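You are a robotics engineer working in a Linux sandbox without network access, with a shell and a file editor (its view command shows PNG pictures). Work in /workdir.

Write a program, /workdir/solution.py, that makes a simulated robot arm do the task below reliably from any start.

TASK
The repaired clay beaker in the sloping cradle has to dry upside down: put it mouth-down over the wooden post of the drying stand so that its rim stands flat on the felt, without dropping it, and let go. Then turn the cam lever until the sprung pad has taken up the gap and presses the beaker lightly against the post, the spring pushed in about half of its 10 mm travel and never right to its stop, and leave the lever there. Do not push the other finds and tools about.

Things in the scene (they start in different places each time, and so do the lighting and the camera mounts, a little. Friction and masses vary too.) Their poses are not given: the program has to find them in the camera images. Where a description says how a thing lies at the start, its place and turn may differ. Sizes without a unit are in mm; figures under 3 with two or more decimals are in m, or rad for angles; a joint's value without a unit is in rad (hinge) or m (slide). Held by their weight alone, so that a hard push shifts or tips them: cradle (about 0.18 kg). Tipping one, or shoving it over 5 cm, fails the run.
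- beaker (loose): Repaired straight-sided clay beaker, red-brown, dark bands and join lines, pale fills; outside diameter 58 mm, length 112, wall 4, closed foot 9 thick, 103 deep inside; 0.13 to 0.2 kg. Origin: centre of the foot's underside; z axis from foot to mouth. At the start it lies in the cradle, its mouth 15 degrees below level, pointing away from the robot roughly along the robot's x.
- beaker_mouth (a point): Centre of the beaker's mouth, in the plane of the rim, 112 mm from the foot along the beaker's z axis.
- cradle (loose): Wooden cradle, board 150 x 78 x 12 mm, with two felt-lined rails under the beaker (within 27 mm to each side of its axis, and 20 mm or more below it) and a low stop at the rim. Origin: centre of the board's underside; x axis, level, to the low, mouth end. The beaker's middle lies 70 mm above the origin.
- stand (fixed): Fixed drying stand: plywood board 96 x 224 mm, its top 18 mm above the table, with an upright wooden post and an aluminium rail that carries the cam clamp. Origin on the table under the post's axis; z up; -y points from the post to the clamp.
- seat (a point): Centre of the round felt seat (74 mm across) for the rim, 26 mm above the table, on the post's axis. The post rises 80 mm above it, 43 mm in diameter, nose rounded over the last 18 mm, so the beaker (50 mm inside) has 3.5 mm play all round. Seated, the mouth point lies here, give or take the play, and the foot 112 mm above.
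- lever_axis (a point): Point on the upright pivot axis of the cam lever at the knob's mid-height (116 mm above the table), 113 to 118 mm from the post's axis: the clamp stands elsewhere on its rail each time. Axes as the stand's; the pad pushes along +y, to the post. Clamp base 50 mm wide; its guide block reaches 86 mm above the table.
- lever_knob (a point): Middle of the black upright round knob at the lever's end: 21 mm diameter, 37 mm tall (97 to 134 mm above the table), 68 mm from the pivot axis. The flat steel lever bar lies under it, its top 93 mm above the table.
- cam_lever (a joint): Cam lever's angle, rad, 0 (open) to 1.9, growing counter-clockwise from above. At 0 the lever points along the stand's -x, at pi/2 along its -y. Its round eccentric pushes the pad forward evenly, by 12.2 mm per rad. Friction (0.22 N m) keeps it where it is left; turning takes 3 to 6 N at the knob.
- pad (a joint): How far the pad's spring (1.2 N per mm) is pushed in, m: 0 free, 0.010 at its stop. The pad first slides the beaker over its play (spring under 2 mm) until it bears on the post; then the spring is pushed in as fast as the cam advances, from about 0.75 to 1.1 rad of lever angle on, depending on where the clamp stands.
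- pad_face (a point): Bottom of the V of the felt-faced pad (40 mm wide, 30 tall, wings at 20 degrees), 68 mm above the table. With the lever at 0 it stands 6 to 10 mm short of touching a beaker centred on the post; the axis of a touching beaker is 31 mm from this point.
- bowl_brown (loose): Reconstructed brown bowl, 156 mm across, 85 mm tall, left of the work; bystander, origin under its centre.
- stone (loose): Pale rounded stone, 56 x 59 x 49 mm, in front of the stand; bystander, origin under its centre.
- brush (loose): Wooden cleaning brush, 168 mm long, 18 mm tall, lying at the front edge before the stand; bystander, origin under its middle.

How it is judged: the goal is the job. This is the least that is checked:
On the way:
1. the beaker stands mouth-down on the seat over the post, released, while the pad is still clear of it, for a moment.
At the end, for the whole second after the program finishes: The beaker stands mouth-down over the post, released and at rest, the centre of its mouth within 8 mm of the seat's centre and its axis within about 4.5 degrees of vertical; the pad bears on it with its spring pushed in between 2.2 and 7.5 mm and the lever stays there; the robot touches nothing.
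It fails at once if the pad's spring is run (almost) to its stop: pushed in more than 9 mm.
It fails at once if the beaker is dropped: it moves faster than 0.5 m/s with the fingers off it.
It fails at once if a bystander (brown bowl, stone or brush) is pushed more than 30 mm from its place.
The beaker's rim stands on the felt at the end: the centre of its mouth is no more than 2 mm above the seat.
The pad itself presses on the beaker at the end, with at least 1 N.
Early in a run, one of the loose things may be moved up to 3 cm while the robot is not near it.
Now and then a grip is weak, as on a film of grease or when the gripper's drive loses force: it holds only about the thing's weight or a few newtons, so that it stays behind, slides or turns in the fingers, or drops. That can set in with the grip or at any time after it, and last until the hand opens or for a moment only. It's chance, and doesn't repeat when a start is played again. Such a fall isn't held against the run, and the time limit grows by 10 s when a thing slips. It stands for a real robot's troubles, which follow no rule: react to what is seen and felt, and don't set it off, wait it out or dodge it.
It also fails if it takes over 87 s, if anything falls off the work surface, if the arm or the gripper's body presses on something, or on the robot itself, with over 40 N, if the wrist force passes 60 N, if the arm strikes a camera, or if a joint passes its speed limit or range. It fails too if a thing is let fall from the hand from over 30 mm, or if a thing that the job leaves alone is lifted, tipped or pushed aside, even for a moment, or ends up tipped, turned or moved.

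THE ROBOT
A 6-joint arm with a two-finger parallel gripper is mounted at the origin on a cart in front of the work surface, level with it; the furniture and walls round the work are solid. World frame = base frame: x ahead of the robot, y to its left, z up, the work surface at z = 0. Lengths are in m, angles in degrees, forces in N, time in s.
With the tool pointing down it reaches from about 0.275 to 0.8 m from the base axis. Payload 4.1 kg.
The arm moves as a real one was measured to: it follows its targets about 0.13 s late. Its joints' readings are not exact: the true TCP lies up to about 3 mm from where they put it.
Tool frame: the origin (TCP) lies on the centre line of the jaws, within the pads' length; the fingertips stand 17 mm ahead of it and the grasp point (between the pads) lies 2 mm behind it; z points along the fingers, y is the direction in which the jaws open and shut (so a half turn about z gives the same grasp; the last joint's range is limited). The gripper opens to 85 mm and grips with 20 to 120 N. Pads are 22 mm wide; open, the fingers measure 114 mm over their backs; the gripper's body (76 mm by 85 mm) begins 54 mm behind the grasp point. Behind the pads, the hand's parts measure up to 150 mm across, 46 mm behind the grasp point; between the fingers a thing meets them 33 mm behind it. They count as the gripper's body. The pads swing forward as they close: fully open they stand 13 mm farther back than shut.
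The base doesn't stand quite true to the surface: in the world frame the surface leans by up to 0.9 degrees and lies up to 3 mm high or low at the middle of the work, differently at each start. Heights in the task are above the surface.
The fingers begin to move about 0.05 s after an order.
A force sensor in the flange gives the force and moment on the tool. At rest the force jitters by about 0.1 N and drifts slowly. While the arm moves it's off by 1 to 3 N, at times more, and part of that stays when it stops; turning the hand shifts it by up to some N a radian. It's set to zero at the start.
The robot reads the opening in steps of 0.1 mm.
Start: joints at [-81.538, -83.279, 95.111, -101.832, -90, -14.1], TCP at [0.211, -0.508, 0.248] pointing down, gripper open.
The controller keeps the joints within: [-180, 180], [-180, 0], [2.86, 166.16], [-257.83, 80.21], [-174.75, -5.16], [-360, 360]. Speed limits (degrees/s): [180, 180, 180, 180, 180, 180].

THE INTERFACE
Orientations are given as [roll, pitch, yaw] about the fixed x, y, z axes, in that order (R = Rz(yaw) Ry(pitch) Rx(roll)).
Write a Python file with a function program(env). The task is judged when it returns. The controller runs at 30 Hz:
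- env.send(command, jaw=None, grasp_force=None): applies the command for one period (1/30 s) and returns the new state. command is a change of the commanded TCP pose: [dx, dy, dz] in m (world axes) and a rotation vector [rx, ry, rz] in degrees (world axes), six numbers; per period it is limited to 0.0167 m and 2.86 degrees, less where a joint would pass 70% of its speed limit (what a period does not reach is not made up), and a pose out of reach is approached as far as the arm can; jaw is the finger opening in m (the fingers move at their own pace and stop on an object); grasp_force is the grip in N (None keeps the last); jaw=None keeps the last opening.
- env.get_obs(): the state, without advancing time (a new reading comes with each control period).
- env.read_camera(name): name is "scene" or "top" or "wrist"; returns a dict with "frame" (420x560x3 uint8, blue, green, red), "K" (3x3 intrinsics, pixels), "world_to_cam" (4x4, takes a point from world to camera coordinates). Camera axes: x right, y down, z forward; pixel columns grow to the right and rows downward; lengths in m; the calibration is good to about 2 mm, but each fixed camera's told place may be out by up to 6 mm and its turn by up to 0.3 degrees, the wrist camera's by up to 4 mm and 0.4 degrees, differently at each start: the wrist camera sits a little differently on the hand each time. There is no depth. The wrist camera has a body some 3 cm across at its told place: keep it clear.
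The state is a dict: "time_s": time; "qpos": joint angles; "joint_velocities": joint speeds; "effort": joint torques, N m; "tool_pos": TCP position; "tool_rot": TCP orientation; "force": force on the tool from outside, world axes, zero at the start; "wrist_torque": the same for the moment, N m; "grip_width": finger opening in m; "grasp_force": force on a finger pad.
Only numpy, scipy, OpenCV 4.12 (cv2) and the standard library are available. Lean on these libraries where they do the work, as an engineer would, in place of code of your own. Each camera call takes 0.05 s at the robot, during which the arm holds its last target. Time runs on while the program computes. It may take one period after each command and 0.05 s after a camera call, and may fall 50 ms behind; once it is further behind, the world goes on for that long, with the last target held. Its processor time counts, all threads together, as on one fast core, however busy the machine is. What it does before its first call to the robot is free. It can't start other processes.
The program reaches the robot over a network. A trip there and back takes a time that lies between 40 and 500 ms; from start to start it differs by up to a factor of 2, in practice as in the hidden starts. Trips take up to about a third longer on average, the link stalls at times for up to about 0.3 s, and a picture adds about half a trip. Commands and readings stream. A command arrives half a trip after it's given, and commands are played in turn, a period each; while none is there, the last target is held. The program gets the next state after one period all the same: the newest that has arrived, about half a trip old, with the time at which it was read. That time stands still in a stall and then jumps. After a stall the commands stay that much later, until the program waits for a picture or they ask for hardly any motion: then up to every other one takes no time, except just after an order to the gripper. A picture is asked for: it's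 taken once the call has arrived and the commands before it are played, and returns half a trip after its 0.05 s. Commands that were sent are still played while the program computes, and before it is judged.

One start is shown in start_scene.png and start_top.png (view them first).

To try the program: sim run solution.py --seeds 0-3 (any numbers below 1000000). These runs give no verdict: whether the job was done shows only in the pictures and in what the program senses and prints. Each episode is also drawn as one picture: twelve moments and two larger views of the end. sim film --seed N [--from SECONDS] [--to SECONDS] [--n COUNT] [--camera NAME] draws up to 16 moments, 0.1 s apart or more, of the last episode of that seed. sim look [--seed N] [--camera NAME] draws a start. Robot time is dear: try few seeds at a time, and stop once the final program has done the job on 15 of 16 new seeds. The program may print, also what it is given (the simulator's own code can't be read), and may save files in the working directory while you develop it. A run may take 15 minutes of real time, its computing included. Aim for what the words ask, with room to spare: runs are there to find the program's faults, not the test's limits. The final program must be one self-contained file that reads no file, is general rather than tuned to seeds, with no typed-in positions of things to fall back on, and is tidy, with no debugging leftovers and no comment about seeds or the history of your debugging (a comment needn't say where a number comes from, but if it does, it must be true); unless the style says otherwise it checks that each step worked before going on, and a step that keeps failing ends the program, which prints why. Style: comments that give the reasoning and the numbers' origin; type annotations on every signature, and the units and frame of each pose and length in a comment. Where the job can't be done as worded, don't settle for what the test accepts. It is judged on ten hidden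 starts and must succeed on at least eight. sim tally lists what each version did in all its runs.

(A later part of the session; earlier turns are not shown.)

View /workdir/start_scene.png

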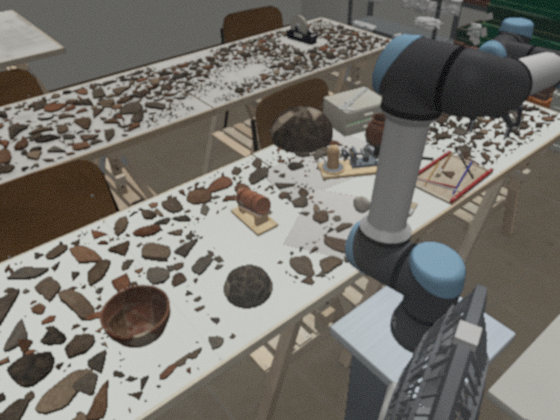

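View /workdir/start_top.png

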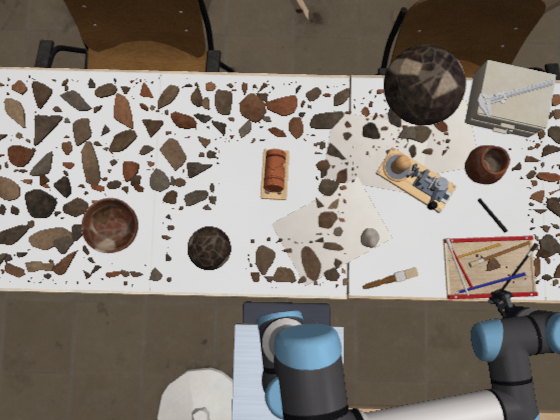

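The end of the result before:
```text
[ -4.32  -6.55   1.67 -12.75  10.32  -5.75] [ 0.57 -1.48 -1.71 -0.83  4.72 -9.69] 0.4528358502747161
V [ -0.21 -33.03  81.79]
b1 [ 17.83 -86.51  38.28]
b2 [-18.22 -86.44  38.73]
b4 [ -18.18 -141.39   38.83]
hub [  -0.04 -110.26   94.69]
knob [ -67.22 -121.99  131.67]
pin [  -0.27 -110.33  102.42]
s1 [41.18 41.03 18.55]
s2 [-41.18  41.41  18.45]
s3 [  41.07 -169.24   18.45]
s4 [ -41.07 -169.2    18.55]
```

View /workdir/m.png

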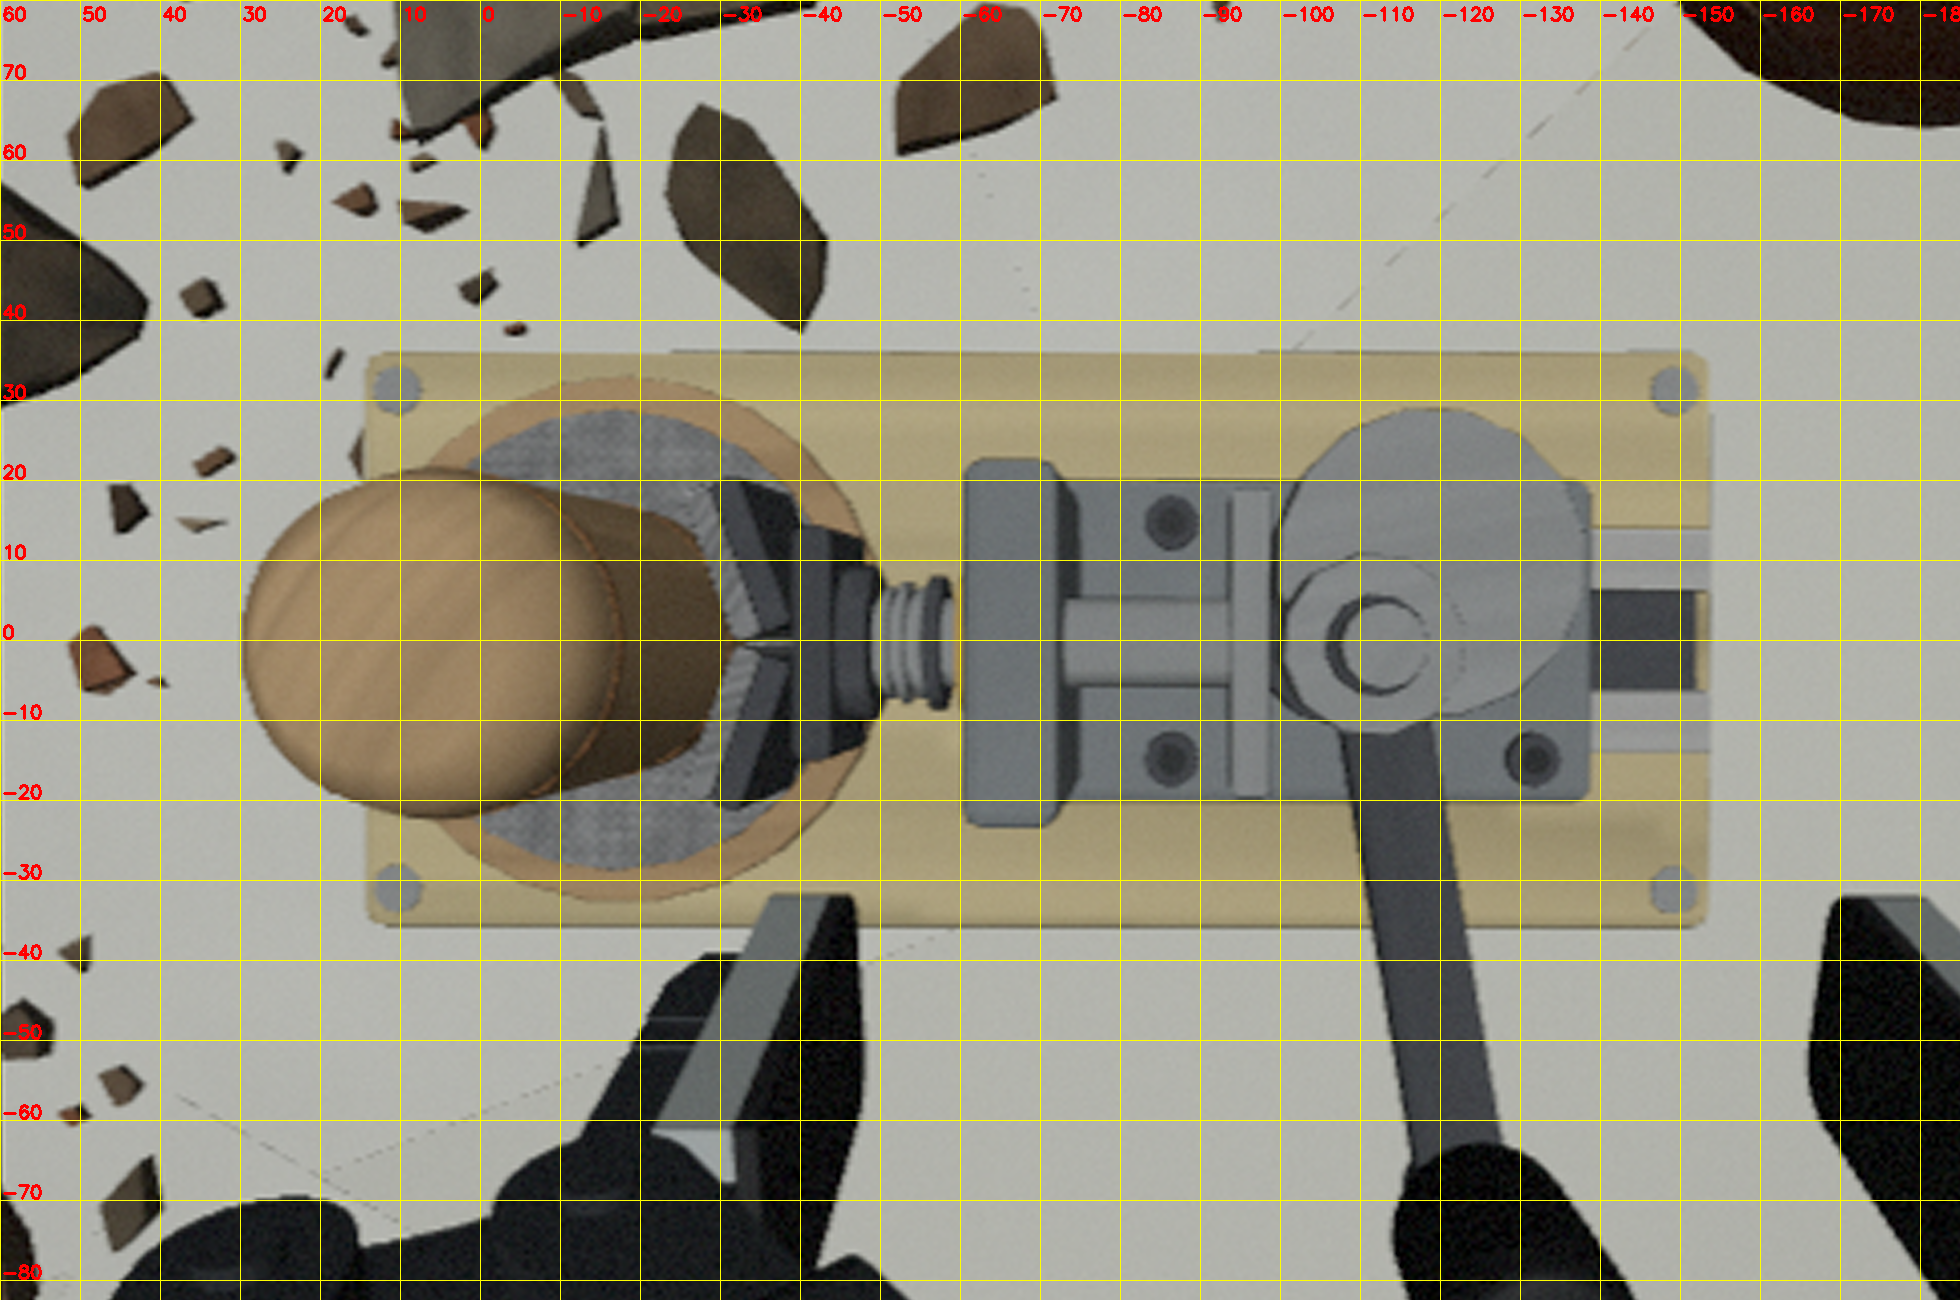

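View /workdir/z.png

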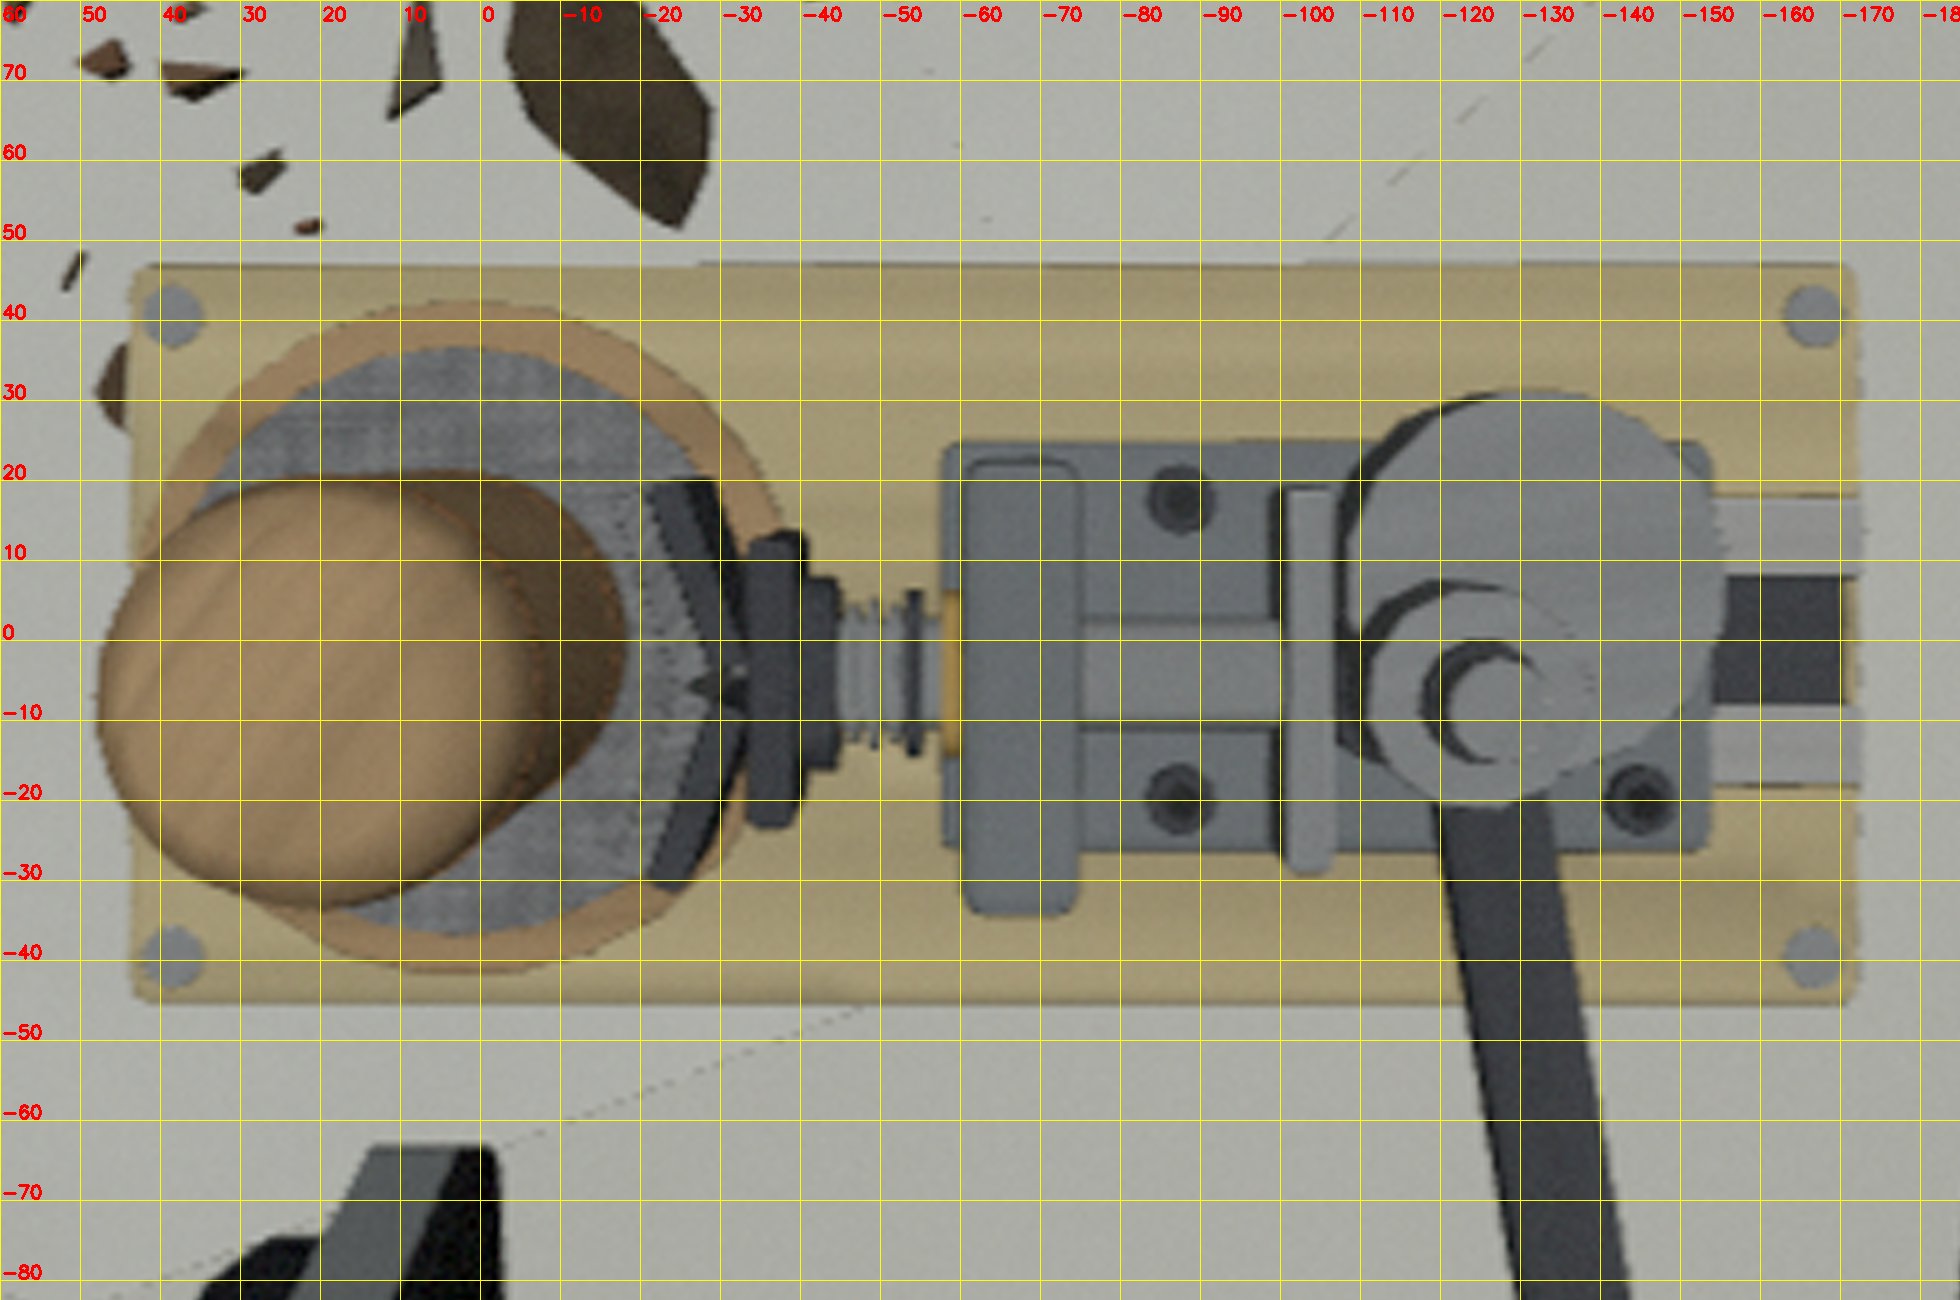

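```bash
cd /workdir; cat > vis.py <<'E'
import numpy as np, cv2
from dataclasses import dataclass
from typing import Callable, NamedTuple
from scipy.optimize import least_squares
from scipy.spatial.transform import Rotation
Array=np.ndarray
X,Y,Z=np.eye(3)
WARM,DARK,CLAY=0,1,2
CHANNELS=np.array([[-2,0,2],[-1/3,-1/3,-1/3],[0,-1.8,1.2]],np.float32)
def unit(v): return v/np.linalg.norm(v,axis=-1,keepdims=True)
def pose(p,R):
    T=np.eye(4);T[:3,:3]=R;T[:3,3]=p;return T
def apply(T,P): return P@T[:3,:3].T+T[:3,3]
def rot(v): return cv2.Rodrigues(np.asarray(v,float))[0]
class View:
    def __init__(s,frame,K,cam):
        px=frame[::4,::4].reshape(-1,3).astype(np.float32); l=px.sum(1)
        lo,hi=np.percentile(l,[80,97])
        s.image=frame/np.median(px[(l>=lo)&(l<=hi)],axis=0)
        s.ch=[cv2.GaussianBlur(c,(0,0),.7) for c in cv2.split(cv2.transform(s.image,CHANNELS))]
        s.K=K;s.cam=cam;s.frame=frame
    @property
    def eye(s): return s.cam[:3,3]
    def project(s,P):
        u=(P-s.eye)@s.cam[:3,:3]@s.K.T
        return u[...,:2]/u[...,2:]
def rows(P,T,N,ch,use=True):
    o=np.empty((len(P),11));o[:,:3]=P;o[:,3:6]=T;o[:,6:9]=N;o[:,9]=ch;o[:,10]=use;return o
def line(a,b,out,ch,n,use=True):
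    a,b=np.asarray(a,float),np.asarray(b,float)
    return rows(np.linspace(a,b,n),unit(b-a),out,ch,use)
def circle(c,r,ch,n,sign=1):
    a=np.arange(n)*2*np.pi/n;N=np.c_[np.cos(a),np.sin(a),0*a]
    return rows(c+r*N,np.c_[-N[:,1],N[:,0],0*a],sign*N,ch)
def flanks(c,r,z0,z1,eye,ch,n):
    d=eye[:2]-c[:2];b=np.arctan2(d[1],d[0]);h=np.arccos(min(1,r/np.hypot(*d)));o=[]
    for a in(b-h,b+h):
        N=np.array([np.cos(a),np.sin(a),0]);o.append(line(c+r*N+z0*Z,c+r*N+z1*Z,N,ch,n,h>.5))
    return np.vstack(o)
def moved(T,e):
    e=e.copy();e[:,:3]=apply(T,e[:,:3]);e[:,3:6]=e[:,3:6]@T[:3,:3].T;e[:,6:9]=e[:,6:9]@T[:3,:3].T;return e
def search(v,e,reach):
    uv=v.project(e[:,:3]);t=unit(v.project(e[:,:3]+1e-4*e[:,3:6])-uv);n=np.c_[t[:,1],-t[:,0]]
    n*=np.sign(((v.project(e[:,:3]+1e-4*e[:,6:9])-uv)*n).sum(1))[:,None]
    s=np.arange(-reach-1,reach+1.01,.5);g=(uv[:,None]+s[:,None]*n[:,None]).astype(np.float32)
    prof=np.zeros(g.shape[:2],np.float32)
    for k,c in enumerate(v.ch):
        m=e[:,9]==k
        if m.any(): prof[m]=cv2.remap(c,g[m],None,cv2.INTER_LINEAR,borderMode=cv2.BORDER_REPLICATE)
    fall=prof[:,:-2]-prof[:,2:];s=s[1:-1];i=np.arange(len(e))
    j=np.argmax(fall*np.exp(-.5*(s/reach)**2),axis=1).clip(1,len(s)-2)
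    j=(j+np.argmax([fall[i,j-1],fall[i,j],fall[i,j+1]],axis=0)-1).clip(1,len(s)-2)
    a,b,c=fall[i,j-1],fall[i,j],fall[i,j+1]
    ok=(b>.04)&(b>=a)&(b>=c);off=s[j]+.25*(a-c)/np.minimum(a-2*b+c,-1e-6)
    seen=(e[:,10]>0)&(uv>3).all(1)&(uv<np.array(v.image.shape[1::-1])-4).all(1)
    return uv+off[:,None]*n,n,ok&seen,seen
def fit(views,model,x0,sigma,reaches):
    x0=np.array(x0,float);sigma=np.array(sigma,float);u=np.zeros(len(x0))
    for reach in reaches:
        found=[search(v,model(x0+u*sigma,v),reach) for v in views];sc=max(.4,reach/5)
        def res(u):
            r=np.concatenate([((v.project(model(x0+u*sigma,v)[:,:3])-q)*n).sum(1)[ok] for v,(q,n,ok,_) in zip(views,found)])
            return r
        def f(u):
            r=res(u)/sc
            return np.r_[np.sign(r)*np.sqrt(np.log1p(r*r)),u]
        u=least_squares(f,u,max_nfev=6,method='lm' if 0 else 'trf').x
    r=res(u)
    return x0+u*sigma,(abs(r)<1).sum()/sum(f[3].sum() for f in found)
def draw(v,e,k=3):
    o=cv2.resize(v.frame,None,fx=k,fy=k,interpolation=cv2.INTER_CUBIC)
    q,n,ok,seen=search(v,e,2);uv=v.project(e[:,:3])
    for p,qq,g,s in zip(uv,q,ok,seen):
        if s: cv2.circle(o,tuple(np.round(((p+.5)*k-.5)*16).astype(int)),24,(0,255,0) if g and np.linalg.norm(p-qq)<.7 else (0,0,255),-1,cv2.LINE_AA,4)
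    return o
E
cat > dims.py <<'E'
from vis import *
import pickle
np.set_printoptions(precision=2,suppress=True,linewidth=150)
sh,log=pickle.load(open('d/p2_628.pkl','rb'));M,S=pickle.load(open('d/cal21.pkl','rb'))
S=S@pose([0,.0032,0],np.eye(3))
V=[View(s[1]['frame'],s[1]['K'],np.linalg.inv(M@s[1]['world_to_cam']@S)) for s in sh[1:8]]
d0=dict(D=113.5,th=172,y1=45,y0=-179,hw=48,sx=41,s1=38,s0=-172,sr=3.8,sz=18.5,fr=37,bx=18,b1=23.8,b0=-31,br=4.2,bz=38.5,cw=25,c1=53,c0=-41,cz=38,bw=6,kr=10.5,kR=68,pr=21.5,kz=130,kt=10)
for i,v in enumerate(V): v.i=i
def model(x,v):
    d=dict(zip(d0,x/1000));globals().update(d);c=x[len(d0)+6*v.i:][:6]/1000
    T=pose(c[:3],rot(c[3:]));eye=v.eye;e=[]
    for a,b,N,n in(([hw,y0+.008],[hw,y1-.008],X,30),([-hw,y0+.008],[-hw,y1-.008],-X,30),([-.04,y1],[.04,y1],Y,14),([-.044,y0],[-.022,y0],-Y,6),([.044,y0],[.022,y0],-Y,6)):
        a=np.r_[a,.018];e.append(line(a,np.r_[b,.018],N,WARM,n,(eye-a)@N<0))
    for a in(sx,-sx):
        for b in(s1,s0):e.append(circle(np.array([a,b,sz]),sr,WARM,10,-1))
    e.append(circle(.026*Z,fr,WARM,60,-1))
    e.append(flanks(0*Z,pr,.028,.086,eye,WARM,10))
    for a,b in((bx,b1),(-bx,b1),(-bx,b0)):e.append(circle(np.array([a,b-D,bz]),br,DARK,12))
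    for a,b,N,n in(([cw,c0+.004],[cw,c1-.004],X,20),([-cw,c0+.004],[-cw,c1-.004],-X,20),([-.022,c1],[.022,c1],Y,14)):
        a=np.r_[a,cz]-D*Y;e.append(line(a,np.r_[b,cz]-D*Y,-N,WARM,n,(eye-a)@N<0))
    L=pose(-D*Y,rot(th*Z));le=apply(np.linalg.inv(L),eye)
    l=[line([-.016,s*bw,.093],[-.054,s*bw,.093],s*Y,DARK,12,s*le[1]<bw) for s in(1,-1)]
    l.append(flanks(-kR*X,kr,.104,.126,le,DARK,8))
    k=circle(-kR*X+kz*Z,kt,DARK,30);k[:,10]=((le-k[:,:3])*k[:,6:9]).sum(1)<-.02;l.append(k)
    e.append(moved(L,np.vstack(l)))
    return moved(T,np.vstack(e))
x,q=fit(V,model,list(d0.values())+[0]*42,[3,30]+[2]*(len(d0)-2)+[.5,.5,.5,2,2,2]*7,[2,2])
print(q,{k:round(float(a),2) for k,a in zip(d0,x)});print(x[len(d0):].reshape(-1,6))
o=[draw(V[i],model(x,V[i]))[100:1200,350:1400] for i in(0,2,5,6)]
cv2.imwrite('m.png',np.vstack([np.hstack(o[:2]),np.hstack(o[2:])]))
# fingers
for i in (1,9,10):
    s=sh[i];T=pose(s[2]['tool_pos'],Rotation.from_euler('xyz',s[2]['tool_rot'],degrees=True).as_matrix())
    told=np.linalg.inv(s[1]['world_to_cam']@T);C=told@np.linalg.inv(M);w=s[2]['grip_width']/2
    print(told[:3,3]*1000,C[:3,3]*1000)
    pts={1:[(365,494),(793,494)],9:[(437,475),(712,475)],10:[(1570-980,465)]}[i]
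    for p in pts:
        r=C[:3,:3]@np.linalg.inv(s[1]['K'])@np.r_[(np.array(p)+.5)/1.75-.5,1]
        print(w,(C[:3,3]+r*(.011-C[0,3])/r[0])*1000)
cv2.imwrite('z.png',cv2.resize(cv2.convertScaleAbs(sh[1][1]['frame'][260:,130:],alpha=1.4),None,fx=4.5,fy=4.5,interpolation=cv2.INTER_CUBIC))
E
time python3 dims.py
```

View /workdir/m.png

View /workdir/z.png

```text
0.7352389878163074 {'D': 113.24, 'th': 167.76, 'y1': 44.08, 'y0': -177.95, 'hw': 47.38, 'sx': 40.9, 's1': 37.79, 's0': -171.67, 'sr': 3.81, 'sz': 19.96, 'fr': 36.71, 'bx': 17.97, 'b1': 24.01, 'b0': -30.9, 'br': 4.22, 'bz': 38.8, 'cw': 24.77, 'c1': 52.7, 'c0': -41.0, 'cz': 35.5, 'bw': 5.26, 'kr': 10.32, 'kR': 67.95, 'pr': 21.48, 'kz': 130.96, 'kt': 9.86}
[[ 0.06 -0.45 -0.26 -1.15 -3.46 -0.26]
 [-0.06 -0.06  0.13  1.81 -2.36 -0.01]
 [-0.36 -0.44 -0.   -0.06  1.76 -0.  ]
 [-0.55 -0.23  0.03  3.43  0.05  0.61]
 [ 0.14 -0.09  0.    0.88 -3.46  1.03]
 [-0.01 -0.39 -0.24 -0.43 -3.19 -0.49]
 [ 0.35 -0.66 -0.37 -2.48 -3.37  0.52]]
[  75.41  -16.41 -125.83] [  73.51  -17.   -124.64]
0.042698 [ 11.   -42.33  -0.5 ]
0.042698 [11.   40.11 -2.2 ]
[  75.41  -16.41 -125.84] [  73.51  -17.   -124.64]
0.029008 [ 11.   -28.92   7.77]
0.029008 [11.   27.2   6.52]
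[  75.41  -16.41 -125.84] [  73.51  -17.01 -124.64]
0.0 [11.    3.09 11.95]

real	0m21.354s
user	0m19.925s
sys	0m4.577s
```

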